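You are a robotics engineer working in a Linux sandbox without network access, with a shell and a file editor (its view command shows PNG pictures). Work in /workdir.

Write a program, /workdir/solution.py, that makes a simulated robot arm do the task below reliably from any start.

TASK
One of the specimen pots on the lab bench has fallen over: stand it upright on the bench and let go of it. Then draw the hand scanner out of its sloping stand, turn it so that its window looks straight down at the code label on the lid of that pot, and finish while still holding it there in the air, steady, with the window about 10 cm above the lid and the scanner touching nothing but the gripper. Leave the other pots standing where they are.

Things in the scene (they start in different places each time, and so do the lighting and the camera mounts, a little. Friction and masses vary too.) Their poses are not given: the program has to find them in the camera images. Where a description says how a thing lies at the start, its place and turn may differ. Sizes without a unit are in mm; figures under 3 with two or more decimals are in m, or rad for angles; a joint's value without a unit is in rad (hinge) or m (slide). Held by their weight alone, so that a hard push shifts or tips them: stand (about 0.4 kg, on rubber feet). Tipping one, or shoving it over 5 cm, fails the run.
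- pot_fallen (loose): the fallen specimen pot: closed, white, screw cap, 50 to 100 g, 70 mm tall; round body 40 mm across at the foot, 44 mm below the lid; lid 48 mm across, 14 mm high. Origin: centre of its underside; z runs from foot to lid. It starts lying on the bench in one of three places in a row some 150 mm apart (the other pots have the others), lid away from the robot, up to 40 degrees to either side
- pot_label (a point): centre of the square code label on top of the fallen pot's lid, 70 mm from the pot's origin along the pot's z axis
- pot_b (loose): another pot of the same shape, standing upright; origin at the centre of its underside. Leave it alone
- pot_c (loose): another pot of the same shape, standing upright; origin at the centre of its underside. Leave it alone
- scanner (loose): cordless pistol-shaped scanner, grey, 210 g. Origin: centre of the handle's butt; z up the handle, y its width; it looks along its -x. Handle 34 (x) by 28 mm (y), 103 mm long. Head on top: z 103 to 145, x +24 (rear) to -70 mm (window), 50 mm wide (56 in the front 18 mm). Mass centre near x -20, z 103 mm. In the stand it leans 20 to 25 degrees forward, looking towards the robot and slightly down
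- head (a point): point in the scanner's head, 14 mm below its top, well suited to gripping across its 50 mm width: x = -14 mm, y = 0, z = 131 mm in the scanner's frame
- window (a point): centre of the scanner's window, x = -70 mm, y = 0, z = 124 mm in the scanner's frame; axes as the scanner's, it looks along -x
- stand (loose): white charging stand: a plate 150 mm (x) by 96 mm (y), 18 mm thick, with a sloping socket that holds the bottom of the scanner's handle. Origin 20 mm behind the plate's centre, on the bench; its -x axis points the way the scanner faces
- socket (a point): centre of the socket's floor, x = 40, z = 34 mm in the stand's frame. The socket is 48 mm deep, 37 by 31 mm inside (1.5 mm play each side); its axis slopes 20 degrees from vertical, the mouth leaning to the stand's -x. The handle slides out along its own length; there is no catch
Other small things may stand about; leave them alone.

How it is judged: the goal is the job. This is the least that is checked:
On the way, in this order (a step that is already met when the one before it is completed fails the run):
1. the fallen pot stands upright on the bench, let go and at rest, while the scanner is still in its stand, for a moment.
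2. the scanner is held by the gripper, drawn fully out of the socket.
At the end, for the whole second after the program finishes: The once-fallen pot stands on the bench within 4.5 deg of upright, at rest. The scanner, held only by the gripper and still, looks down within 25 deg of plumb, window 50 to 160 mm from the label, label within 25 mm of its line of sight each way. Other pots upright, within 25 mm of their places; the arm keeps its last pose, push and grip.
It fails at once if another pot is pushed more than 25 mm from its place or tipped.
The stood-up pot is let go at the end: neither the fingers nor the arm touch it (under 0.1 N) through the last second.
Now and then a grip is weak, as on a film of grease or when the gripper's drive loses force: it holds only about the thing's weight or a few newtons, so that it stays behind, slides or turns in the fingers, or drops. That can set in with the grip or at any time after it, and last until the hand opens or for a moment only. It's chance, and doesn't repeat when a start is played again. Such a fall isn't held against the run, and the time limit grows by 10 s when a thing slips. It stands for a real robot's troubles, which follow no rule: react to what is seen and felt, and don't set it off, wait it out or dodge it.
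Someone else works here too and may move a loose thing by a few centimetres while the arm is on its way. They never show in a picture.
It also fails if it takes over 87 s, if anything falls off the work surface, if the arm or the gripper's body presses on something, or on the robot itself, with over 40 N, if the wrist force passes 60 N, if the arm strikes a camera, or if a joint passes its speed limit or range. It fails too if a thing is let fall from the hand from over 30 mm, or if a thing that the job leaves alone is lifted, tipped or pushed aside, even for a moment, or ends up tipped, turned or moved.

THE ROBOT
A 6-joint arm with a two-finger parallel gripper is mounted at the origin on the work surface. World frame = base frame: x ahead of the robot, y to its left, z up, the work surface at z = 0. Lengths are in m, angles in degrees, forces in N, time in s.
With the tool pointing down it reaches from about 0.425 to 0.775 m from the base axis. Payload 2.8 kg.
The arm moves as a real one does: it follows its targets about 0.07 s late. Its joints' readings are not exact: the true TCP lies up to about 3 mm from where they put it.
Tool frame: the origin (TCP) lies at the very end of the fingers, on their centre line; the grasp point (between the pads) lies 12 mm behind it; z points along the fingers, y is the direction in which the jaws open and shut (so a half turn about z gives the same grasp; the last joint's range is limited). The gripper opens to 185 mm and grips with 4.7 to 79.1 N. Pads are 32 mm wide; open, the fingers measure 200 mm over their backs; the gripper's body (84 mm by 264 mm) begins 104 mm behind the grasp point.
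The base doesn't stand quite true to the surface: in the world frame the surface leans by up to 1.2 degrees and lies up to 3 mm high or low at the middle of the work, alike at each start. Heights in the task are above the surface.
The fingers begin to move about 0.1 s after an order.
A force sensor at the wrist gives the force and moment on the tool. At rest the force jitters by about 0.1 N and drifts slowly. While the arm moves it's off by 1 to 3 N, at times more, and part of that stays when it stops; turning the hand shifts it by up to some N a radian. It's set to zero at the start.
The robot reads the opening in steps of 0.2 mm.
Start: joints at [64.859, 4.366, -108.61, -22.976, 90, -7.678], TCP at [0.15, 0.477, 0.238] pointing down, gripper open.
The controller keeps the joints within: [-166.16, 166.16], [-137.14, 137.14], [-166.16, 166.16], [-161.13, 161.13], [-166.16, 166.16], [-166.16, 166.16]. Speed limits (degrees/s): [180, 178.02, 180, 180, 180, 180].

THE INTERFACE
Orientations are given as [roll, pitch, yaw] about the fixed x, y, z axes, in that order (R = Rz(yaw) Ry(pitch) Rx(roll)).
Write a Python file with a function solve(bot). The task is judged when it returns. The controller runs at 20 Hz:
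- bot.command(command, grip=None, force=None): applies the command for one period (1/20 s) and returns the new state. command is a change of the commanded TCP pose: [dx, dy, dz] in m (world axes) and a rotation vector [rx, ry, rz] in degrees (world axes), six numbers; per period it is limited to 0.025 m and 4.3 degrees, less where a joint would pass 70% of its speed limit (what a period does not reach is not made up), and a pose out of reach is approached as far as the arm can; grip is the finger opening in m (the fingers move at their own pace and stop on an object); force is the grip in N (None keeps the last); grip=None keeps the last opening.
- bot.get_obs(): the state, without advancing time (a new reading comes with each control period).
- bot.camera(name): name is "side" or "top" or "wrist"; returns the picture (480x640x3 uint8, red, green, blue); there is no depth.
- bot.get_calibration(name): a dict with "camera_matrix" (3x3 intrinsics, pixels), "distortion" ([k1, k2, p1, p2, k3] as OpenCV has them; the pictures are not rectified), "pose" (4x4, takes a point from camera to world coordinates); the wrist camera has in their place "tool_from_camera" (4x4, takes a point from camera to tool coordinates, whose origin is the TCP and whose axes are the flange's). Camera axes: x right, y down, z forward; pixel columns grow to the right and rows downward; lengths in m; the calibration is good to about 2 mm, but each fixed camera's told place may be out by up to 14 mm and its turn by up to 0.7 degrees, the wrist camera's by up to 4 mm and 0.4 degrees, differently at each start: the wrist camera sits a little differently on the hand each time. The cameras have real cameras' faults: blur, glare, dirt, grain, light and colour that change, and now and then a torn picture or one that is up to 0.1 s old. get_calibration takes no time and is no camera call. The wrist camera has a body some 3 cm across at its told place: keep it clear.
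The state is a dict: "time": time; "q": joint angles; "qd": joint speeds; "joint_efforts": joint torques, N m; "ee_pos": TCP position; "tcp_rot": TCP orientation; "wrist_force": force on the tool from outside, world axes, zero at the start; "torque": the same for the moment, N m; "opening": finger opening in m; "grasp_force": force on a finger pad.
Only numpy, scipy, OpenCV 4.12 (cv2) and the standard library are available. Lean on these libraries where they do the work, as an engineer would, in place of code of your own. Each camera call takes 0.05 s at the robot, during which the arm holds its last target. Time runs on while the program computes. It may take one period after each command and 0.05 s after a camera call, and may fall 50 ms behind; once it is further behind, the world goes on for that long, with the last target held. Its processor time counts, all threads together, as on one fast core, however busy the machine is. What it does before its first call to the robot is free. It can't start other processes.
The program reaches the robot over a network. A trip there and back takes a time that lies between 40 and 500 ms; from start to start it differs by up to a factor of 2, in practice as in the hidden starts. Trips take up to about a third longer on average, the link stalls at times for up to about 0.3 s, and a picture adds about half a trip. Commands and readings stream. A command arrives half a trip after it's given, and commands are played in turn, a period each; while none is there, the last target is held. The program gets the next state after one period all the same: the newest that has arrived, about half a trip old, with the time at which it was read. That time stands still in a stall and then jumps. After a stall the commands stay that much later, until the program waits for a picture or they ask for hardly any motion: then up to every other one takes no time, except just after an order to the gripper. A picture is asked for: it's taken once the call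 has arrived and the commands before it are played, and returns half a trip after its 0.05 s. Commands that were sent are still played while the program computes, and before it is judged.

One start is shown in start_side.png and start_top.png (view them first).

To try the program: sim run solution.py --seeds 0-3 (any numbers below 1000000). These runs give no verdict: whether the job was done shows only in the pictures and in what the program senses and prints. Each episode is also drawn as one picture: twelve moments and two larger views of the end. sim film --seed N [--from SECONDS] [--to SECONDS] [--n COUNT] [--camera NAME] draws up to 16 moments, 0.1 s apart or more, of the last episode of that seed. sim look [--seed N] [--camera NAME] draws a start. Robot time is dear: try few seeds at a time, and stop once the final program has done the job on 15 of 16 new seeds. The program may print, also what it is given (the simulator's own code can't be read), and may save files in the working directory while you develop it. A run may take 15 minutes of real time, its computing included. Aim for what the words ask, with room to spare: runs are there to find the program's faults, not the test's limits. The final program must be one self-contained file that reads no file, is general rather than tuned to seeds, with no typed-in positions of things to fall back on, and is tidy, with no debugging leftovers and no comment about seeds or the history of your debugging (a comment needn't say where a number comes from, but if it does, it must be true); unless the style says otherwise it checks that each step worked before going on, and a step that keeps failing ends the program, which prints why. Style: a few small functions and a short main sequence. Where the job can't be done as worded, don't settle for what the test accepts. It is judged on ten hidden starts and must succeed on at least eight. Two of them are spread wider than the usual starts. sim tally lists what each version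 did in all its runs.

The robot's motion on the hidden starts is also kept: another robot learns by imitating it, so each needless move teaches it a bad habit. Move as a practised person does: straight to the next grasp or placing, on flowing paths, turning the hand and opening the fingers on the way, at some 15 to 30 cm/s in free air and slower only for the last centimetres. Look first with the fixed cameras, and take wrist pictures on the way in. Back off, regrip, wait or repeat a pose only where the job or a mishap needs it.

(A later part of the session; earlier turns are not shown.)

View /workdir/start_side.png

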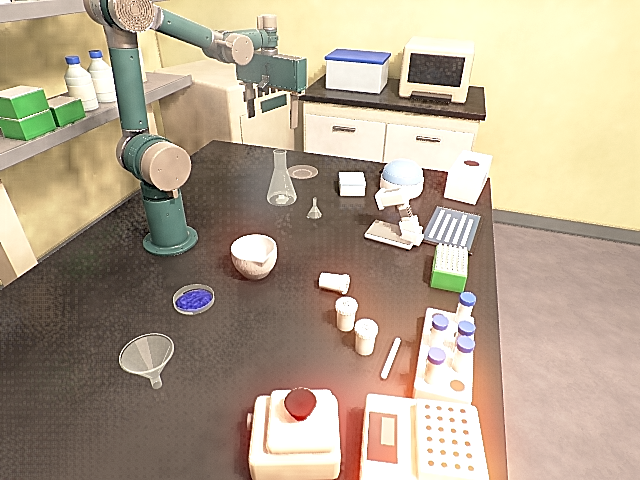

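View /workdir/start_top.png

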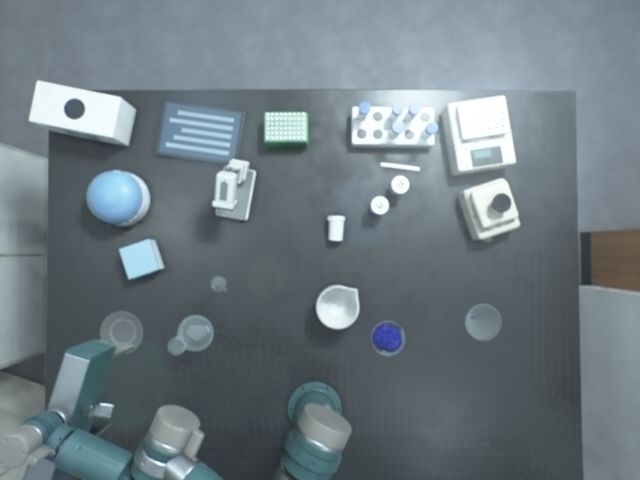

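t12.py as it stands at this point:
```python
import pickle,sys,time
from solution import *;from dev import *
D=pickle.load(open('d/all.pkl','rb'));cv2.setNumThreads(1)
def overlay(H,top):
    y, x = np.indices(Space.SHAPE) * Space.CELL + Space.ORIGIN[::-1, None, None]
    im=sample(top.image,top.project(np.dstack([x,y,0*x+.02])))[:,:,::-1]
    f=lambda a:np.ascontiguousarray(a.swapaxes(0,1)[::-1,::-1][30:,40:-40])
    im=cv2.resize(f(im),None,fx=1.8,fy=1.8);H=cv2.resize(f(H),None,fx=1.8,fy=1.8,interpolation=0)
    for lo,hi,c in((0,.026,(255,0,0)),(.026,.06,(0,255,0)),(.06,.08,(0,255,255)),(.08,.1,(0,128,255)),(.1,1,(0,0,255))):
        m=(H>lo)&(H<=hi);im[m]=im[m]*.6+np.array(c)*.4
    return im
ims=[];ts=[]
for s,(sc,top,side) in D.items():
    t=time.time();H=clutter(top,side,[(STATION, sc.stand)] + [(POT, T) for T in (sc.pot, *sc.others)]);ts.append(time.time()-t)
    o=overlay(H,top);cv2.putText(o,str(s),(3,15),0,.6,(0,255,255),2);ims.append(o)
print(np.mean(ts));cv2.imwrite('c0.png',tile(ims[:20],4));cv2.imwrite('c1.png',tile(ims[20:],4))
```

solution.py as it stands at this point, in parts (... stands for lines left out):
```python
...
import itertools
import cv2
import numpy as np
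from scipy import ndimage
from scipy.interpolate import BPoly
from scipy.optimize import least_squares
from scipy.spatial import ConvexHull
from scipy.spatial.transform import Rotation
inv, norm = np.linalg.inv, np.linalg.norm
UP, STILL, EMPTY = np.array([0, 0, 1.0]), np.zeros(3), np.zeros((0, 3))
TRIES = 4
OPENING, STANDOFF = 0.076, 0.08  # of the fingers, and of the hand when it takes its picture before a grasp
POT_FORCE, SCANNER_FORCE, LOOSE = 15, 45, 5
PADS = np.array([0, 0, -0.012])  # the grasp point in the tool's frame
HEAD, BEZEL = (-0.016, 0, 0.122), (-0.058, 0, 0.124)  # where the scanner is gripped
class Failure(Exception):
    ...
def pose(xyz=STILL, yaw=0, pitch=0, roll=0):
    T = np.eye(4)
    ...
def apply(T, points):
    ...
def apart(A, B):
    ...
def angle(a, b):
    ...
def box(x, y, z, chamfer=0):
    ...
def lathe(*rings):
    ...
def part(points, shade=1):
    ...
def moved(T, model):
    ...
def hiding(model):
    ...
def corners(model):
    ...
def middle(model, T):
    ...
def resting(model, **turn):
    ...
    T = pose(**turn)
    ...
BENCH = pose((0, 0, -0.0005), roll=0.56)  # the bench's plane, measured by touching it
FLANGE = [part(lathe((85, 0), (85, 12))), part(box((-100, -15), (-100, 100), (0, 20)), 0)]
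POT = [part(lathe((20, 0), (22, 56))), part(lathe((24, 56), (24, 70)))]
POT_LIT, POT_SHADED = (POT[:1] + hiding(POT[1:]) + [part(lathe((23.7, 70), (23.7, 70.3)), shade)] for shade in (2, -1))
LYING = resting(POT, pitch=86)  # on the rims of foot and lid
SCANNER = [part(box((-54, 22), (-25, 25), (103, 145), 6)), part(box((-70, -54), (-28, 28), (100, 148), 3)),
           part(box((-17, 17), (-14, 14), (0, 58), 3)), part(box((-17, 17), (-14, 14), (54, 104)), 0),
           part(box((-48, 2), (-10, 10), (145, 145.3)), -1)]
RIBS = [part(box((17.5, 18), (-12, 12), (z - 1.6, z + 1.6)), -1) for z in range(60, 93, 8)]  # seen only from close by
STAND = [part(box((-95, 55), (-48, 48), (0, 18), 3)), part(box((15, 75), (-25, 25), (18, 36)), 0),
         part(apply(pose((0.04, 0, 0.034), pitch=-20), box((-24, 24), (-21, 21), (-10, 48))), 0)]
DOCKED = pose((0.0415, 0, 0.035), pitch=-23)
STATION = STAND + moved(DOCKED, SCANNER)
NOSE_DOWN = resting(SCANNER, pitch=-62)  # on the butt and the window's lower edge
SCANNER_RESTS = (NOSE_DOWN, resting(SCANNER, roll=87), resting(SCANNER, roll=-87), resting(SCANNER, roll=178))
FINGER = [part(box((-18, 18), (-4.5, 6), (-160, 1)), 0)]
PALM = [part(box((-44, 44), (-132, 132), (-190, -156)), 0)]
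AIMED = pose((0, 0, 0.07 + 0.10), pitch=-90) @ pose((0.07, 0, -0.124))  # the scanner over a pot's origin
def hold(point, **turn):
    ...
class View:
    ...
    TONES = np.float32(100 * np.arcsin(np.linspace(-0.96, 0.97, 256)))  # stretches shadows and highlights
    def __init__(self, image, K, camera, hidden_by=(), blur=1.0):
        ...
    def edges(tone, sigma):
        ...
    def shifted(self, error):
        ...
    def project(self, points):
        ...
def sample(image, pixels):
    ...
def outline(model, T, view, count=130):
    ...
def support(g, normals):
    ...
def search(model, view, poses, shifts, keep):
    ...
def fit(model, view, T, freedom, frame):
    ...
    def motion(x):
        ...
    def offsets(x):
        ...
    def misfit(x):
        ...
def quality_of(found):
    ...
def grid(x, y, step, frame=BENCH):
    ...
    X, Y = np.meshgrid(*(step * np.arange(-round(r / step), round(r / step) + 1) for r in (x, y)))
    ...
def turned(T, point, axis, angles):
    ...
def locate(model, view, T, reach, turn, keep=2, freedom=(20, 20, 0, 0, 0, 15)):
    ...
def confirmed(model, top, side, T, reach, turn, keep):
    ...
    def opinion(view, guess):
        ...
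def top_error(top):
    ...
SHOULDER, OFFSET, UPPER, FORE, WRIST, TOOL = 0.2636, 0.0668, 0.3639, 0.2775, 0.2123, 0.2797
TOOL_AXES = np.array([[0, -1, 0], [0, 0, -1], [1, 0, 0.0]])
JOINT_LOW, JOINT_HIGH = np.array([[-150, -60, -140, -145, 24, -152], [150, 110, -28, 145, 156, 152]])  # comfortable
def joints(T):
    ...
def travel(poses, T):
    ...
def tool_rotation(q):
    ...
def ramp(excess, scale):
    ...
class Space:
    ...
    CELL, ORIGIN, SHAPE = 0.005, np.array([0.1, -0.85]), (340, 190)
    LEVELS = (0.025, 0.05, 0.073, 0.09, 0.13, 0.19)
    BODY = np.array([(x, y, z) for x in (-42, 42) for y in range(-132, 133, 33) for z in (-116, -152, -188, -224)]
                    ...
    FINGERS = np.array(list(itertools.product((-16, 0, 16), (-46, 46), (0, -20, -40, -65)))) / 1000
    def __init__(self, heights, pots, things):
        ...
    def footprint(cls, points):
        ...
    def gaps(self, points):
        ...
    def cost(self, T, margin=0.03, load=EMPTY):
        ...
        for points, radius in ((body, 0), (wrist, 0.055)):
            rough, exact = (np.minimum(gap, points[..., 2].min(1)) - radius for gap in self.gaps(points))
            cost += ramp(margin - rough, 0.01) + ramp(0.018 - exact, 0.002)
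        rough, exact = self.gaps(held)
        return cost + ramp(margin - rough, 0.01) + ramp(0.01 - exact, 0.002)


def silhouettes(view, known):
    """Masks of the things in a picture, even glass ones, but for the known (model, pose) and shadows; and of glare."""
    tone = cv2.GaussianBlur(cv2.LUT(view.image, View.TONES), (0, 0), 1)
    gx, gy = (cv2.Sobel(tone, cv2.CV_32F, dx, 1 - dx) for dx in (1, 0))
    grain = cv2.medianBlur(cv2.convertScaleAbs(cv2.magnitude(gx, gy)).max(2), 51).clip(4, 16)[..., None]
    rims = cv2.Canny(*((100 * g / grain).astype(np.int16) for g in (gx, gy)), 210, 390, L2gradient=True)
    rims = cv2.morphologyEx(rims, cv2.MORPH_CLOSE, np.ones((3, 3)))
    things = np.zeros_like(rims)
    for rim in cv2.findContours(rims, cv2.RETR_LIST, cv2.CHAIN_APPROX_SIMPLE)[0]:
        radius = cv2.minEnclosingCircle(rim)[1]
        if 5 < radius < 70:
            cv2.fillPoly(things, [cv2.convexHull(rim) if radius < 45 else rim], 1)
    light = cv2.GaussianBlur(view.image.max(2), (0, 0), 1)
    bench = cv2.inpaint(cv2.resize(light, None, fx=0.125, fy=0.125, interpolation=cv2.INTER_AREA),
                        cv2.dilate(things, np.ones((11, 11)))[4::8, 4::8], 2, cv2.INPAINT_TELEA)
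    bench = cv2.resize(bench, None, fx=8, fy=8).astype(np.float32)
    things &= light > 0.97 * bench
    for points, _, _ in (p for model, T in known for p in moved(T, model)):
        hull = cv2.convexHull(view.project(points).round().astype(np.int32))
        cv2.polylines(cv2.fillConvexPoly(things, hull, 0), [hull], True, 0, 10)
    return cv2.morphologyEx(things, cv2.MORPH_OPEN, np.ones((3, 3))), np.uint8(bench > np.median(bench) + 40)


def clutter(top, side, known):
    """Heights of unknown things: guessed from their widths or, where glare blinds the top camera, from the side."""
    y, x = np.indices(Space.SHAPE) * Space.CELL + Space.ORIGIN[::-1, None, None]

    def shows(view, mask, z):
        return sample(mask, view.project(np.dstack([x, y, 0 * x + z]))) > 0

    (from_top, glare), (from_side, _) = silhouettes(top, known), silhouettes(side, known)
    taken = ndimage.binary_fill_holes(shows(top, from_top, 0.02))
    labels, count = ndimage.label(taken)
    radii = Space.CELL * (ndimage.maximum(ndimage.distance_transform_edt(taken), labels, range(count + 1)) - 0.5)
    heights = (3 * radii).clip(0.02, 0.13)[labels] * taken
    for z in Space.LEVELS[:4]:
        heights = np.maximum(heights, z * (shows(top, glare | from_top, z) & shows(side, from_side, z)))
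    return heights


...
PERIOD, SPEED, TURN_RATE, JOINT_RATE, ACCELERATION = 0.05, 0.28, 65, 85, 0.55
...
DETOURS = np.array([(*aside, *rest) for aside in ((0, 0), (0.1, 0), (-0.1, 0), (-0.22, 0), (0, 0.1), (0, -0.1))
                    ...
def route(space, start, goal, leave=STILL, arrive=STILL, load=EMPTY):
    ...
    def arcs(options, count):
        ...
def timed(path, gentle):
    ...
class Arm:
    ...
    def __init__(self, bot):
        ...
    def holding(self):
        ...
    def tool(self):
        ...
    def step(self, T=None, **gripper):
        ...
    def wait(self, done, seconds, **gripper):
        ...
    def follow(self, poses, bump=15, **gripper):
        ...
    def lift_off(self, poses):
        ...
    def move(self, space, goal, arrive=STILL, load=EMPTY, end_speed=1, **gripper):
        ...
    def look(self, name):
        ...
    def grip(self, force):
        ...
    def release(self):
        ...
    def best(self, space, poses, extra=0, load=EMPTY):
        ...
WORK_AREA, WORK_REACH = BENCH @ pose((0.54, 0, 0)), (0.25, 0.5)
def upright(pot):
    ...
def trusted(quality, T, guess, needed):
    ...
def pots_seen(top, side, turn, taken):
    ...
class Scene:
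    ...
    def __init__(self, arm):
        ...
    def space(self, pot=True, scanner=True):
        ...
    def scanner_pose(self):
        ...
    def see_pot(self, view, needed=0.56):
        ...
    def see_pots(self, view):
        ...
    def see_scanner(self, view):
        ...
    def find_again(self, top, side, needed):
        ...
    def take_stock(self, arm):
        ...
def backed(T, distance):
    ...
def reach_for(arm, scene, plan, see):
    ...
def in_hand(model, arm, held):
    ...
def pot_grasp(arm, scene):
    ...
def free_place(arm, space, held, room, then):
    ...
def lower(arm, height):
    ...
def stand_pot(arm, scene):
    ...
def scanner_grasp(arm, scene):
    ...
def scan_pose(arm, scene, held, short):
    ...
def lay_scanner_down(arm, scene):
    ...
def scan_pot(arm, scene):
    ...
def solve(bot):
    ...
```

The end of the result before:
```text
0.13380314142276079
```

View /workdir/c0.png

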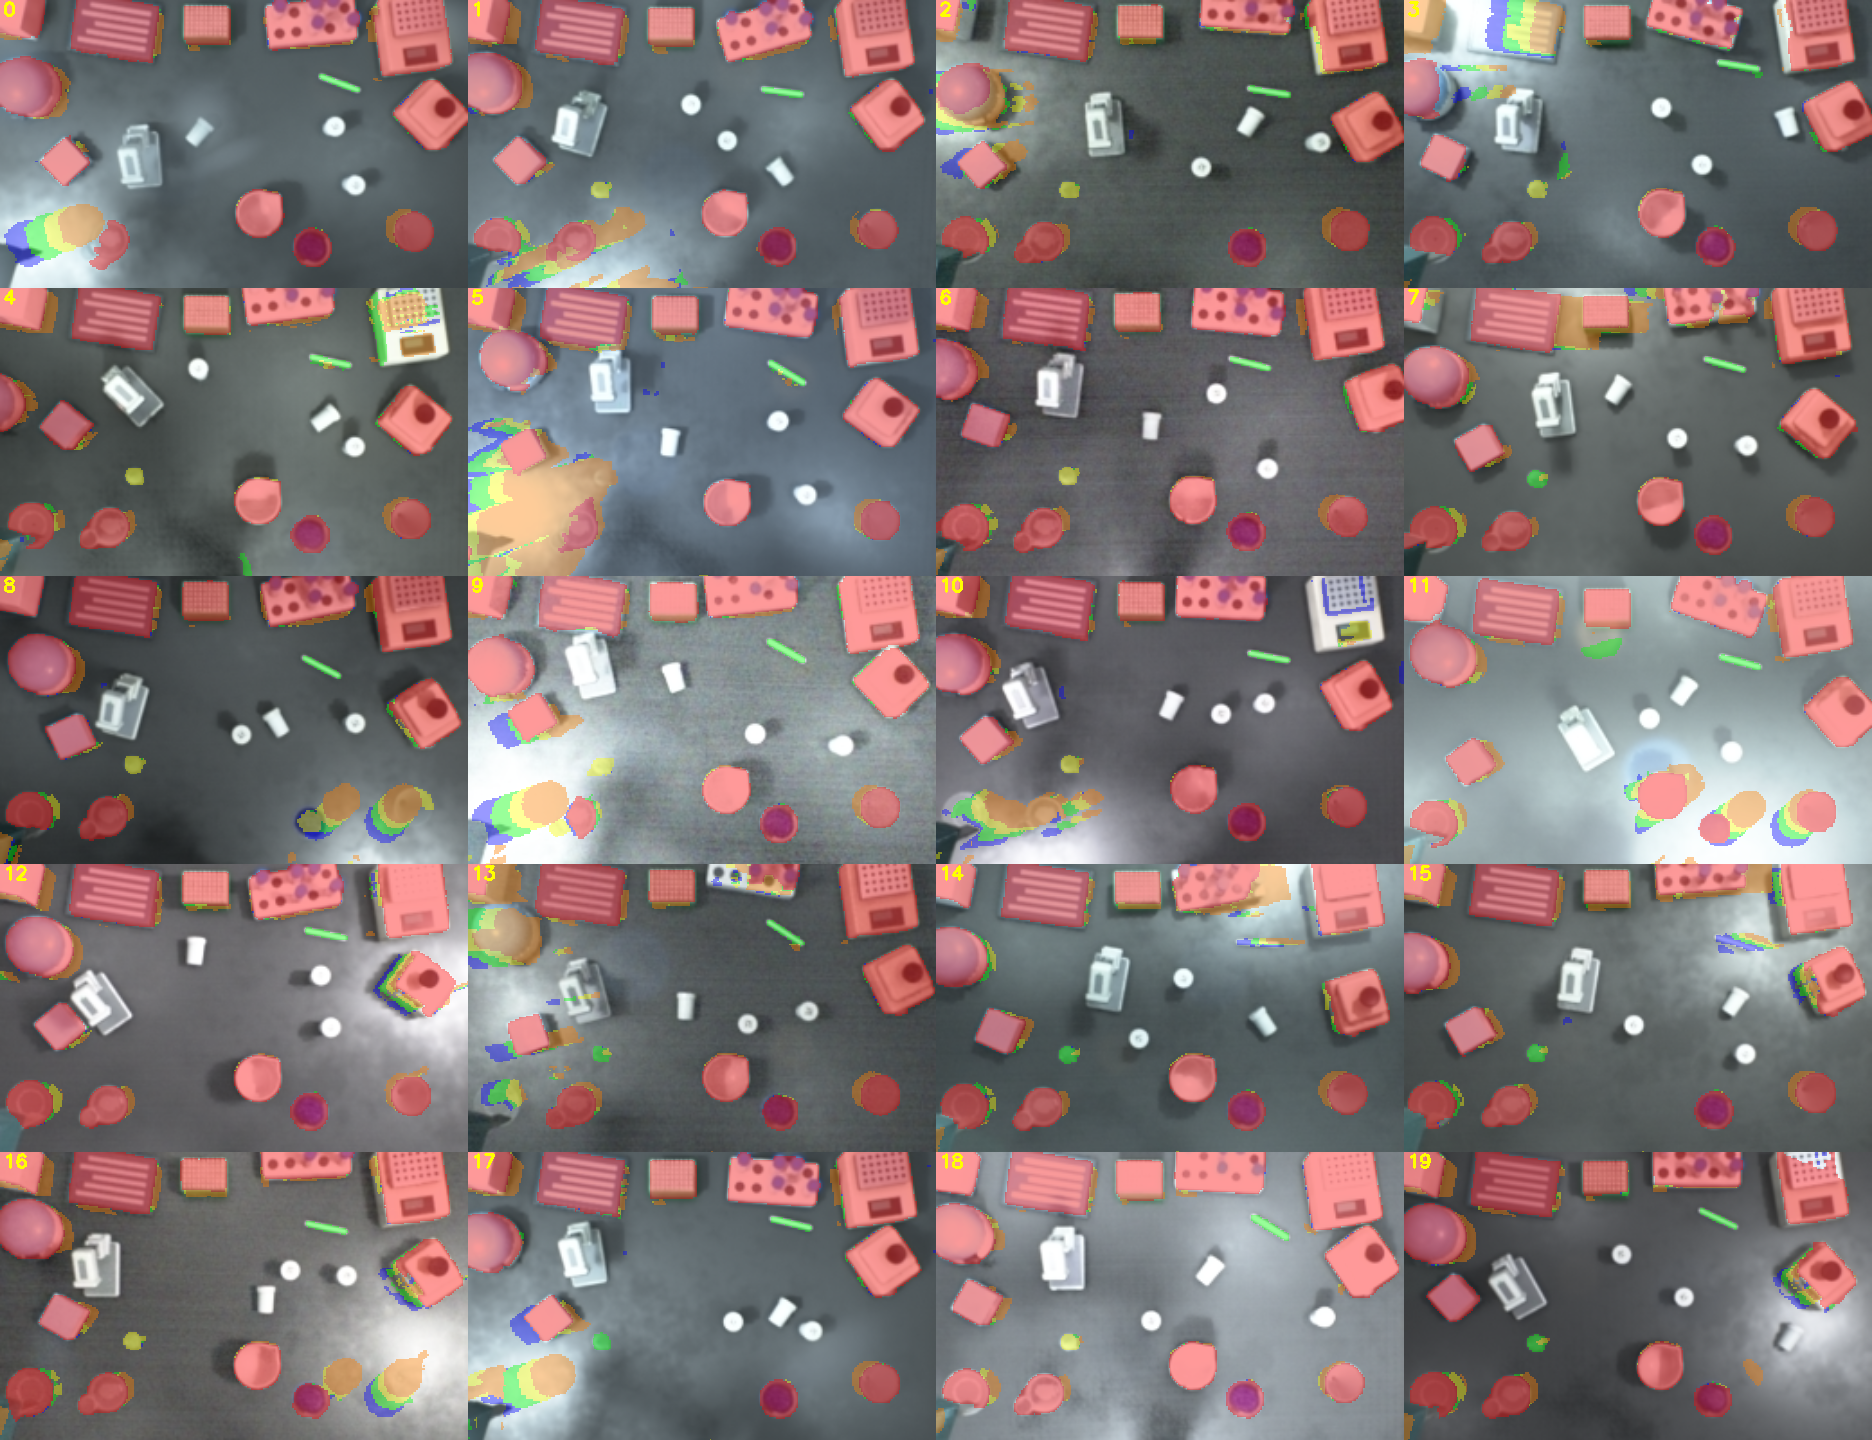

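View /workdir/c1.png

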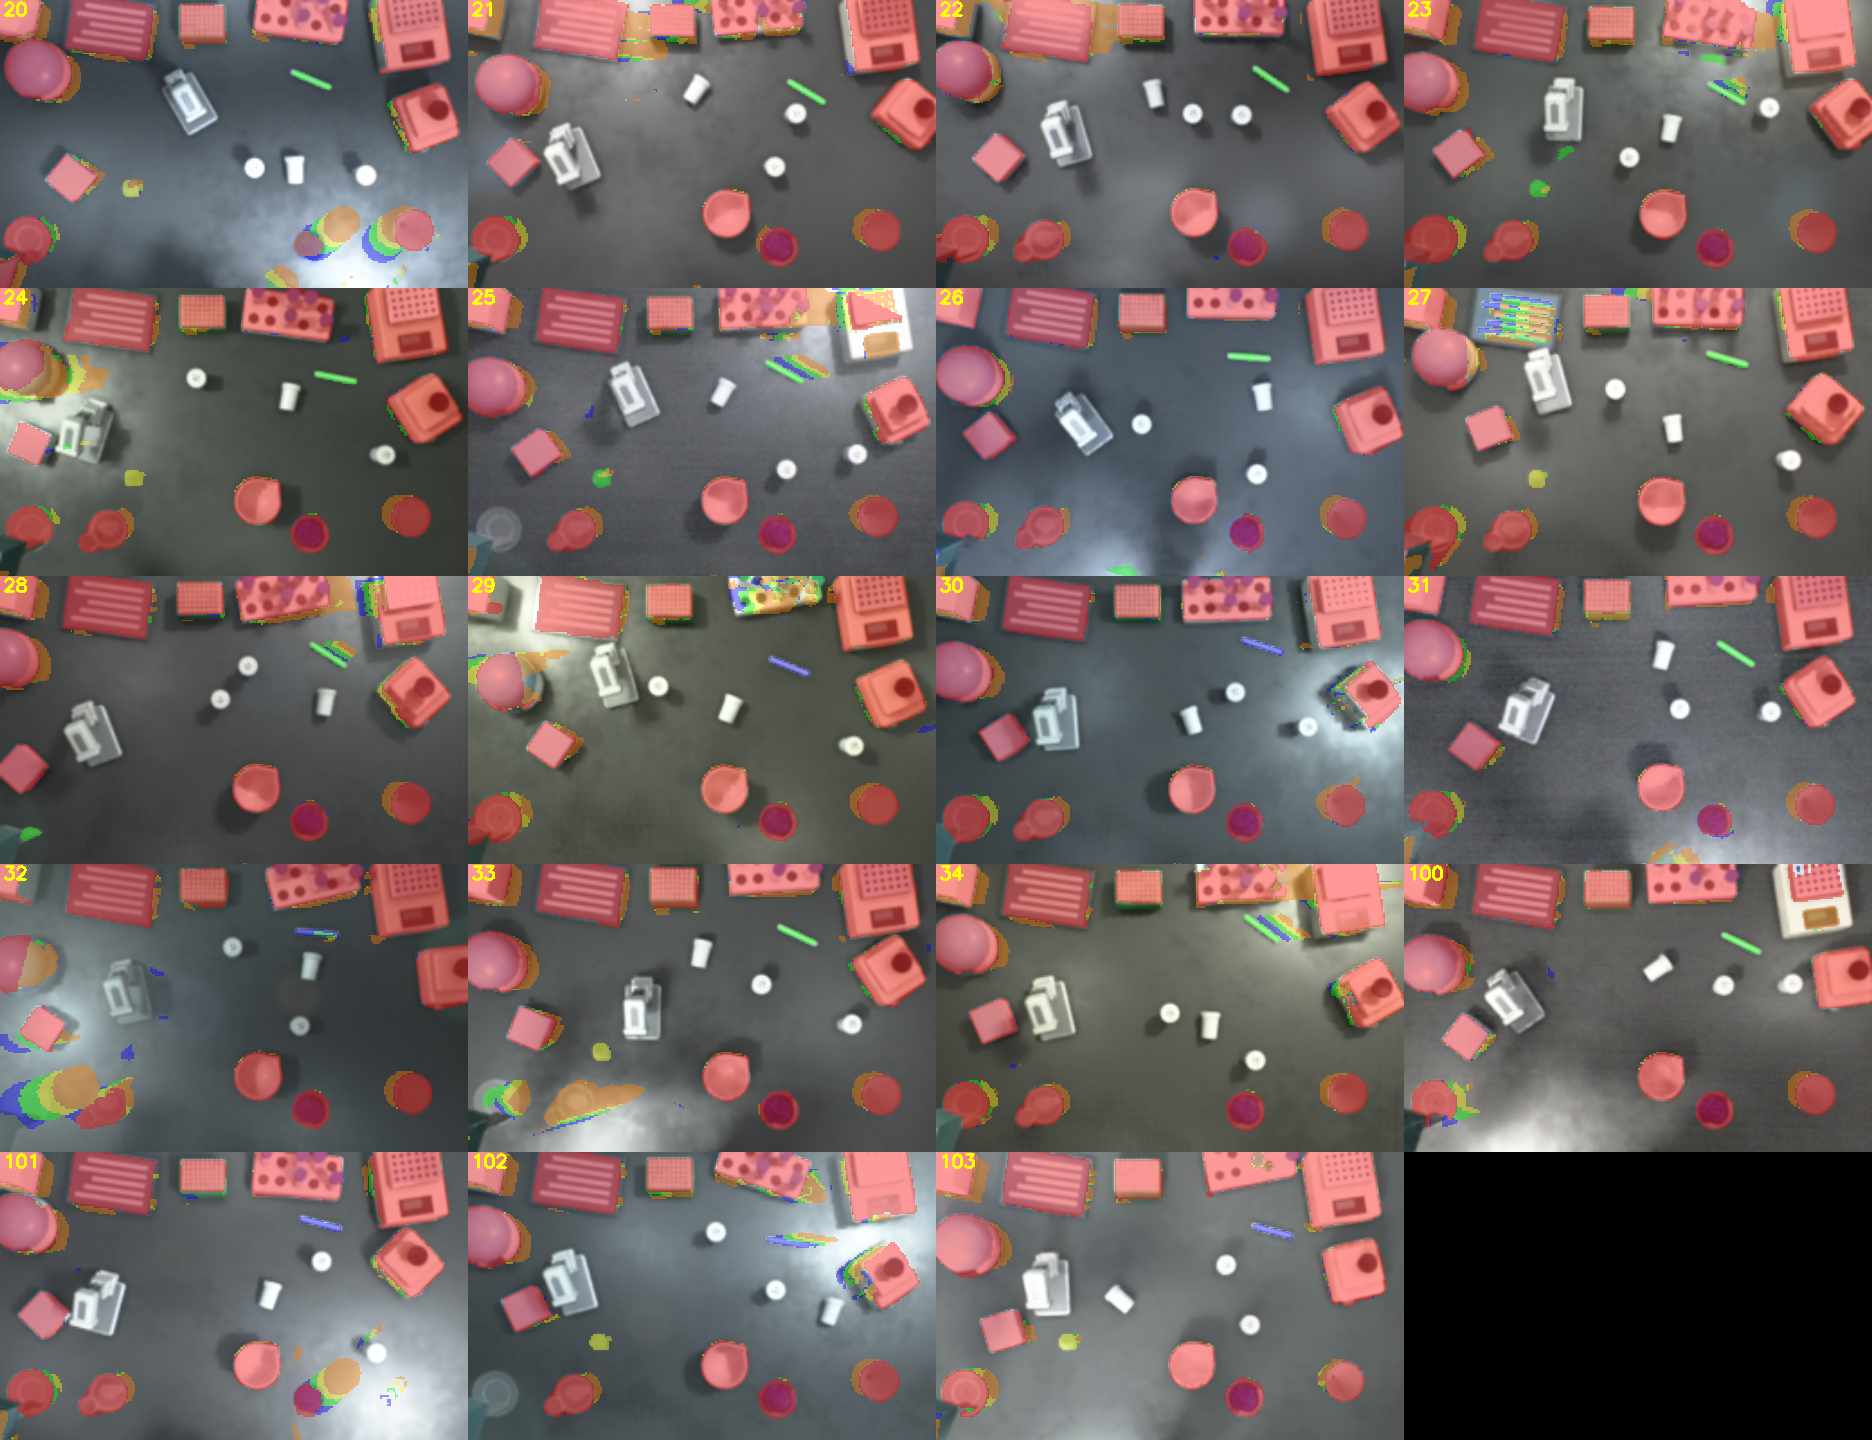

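```bash
cd /workdir && python3 - <<'E'
s=open('solution.py').read()
a=s.index('def silhouettes(');b=s.index('def clutter(')
s=s[:a]+'''def rims_in(view):
    """Edges that stand out from the grain around them, even the faint ones of glass."""
    tone = cv2.GaussianBlur(cv2.LUT(view.image, View.TONES), (0, 0), 1)
    gx, gy = (cv2.Sobel(tone, cv2.CV_32F, dx, 1 - dx) for dx in (1, 0))
    grain = cv2.medianBlur(cv2.convertScaleAbs(cv2.magnitude(gx, gy)).max(2), 51).clip(4, 16)[..., None]
    rims = cv2.Canny(*((100 * g / grain).astype(np.int16) for g in (gx, gy)), 210, 390, L2gradient=True)
    return cv2.morphologyEx(rims, cv2.MORPH_CLOSE, np.ones((3, 3)))


def silhouettes(view, known):
    """Masks of things (not their shadows) and of glare in a picture, leaving out the known things (model, pose)."""
    rims, light = rims_in(view), cv2.GaussianBlur(view.image.max(2), (0, 0), 1)
    things = cv2.dilate(rims, np.ones((21, 21))) & (cv2.morphologyEx(light, cv2.MORPH_TOPHAT, np.ones((75, 75))) > 100)
    for rim in cv2.findContours(rims, cv2.RETR_LIST, cv2.CHAIN_APPROX_SIMPLE)[0]:
        radius = cv2.minEnclosingCircle(rim)[1]
        if 5 < radius < 70:
            cv2.fillPoly(things, [cv2.convexHull(rim) if radius < 45 else rim], 1)
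    bench = cv2.inpaint(light[4::8, 4::8], cv2.dilate(things, np.ones((11, 11)))[4::8, 4::8], 2, cv2.INPAINT_TELEA)
    bench, unknown = cv2.resize(cv2.blur(bench, (3, 3)), None, fx=8, fy=8), np.ones_like(rims)
    for points, _, _ in (p for model, T in known for p in moved(T, model)):
        cv2.fillConvexPoly(unknown, cv2.convexHull(view.project(points).round().astype(np.int32)), 0)
    unknown = cv2.erode(unknown, np.ones((11, 11)))
    things = cv2.morphologyEx(unknown & things & (light > 0.97 * bench), cv2.MORPH_OPEN, np.ones((3, 3)))
    return things, unknown & (bench > np.median(bench) + 40)


'''+s[b:]
open('solution.py','w').write(s)
E
python3 t12.py
```

View /workdir/c0.png

View /workdir/c1.png

```text
0.1440424980261387
```

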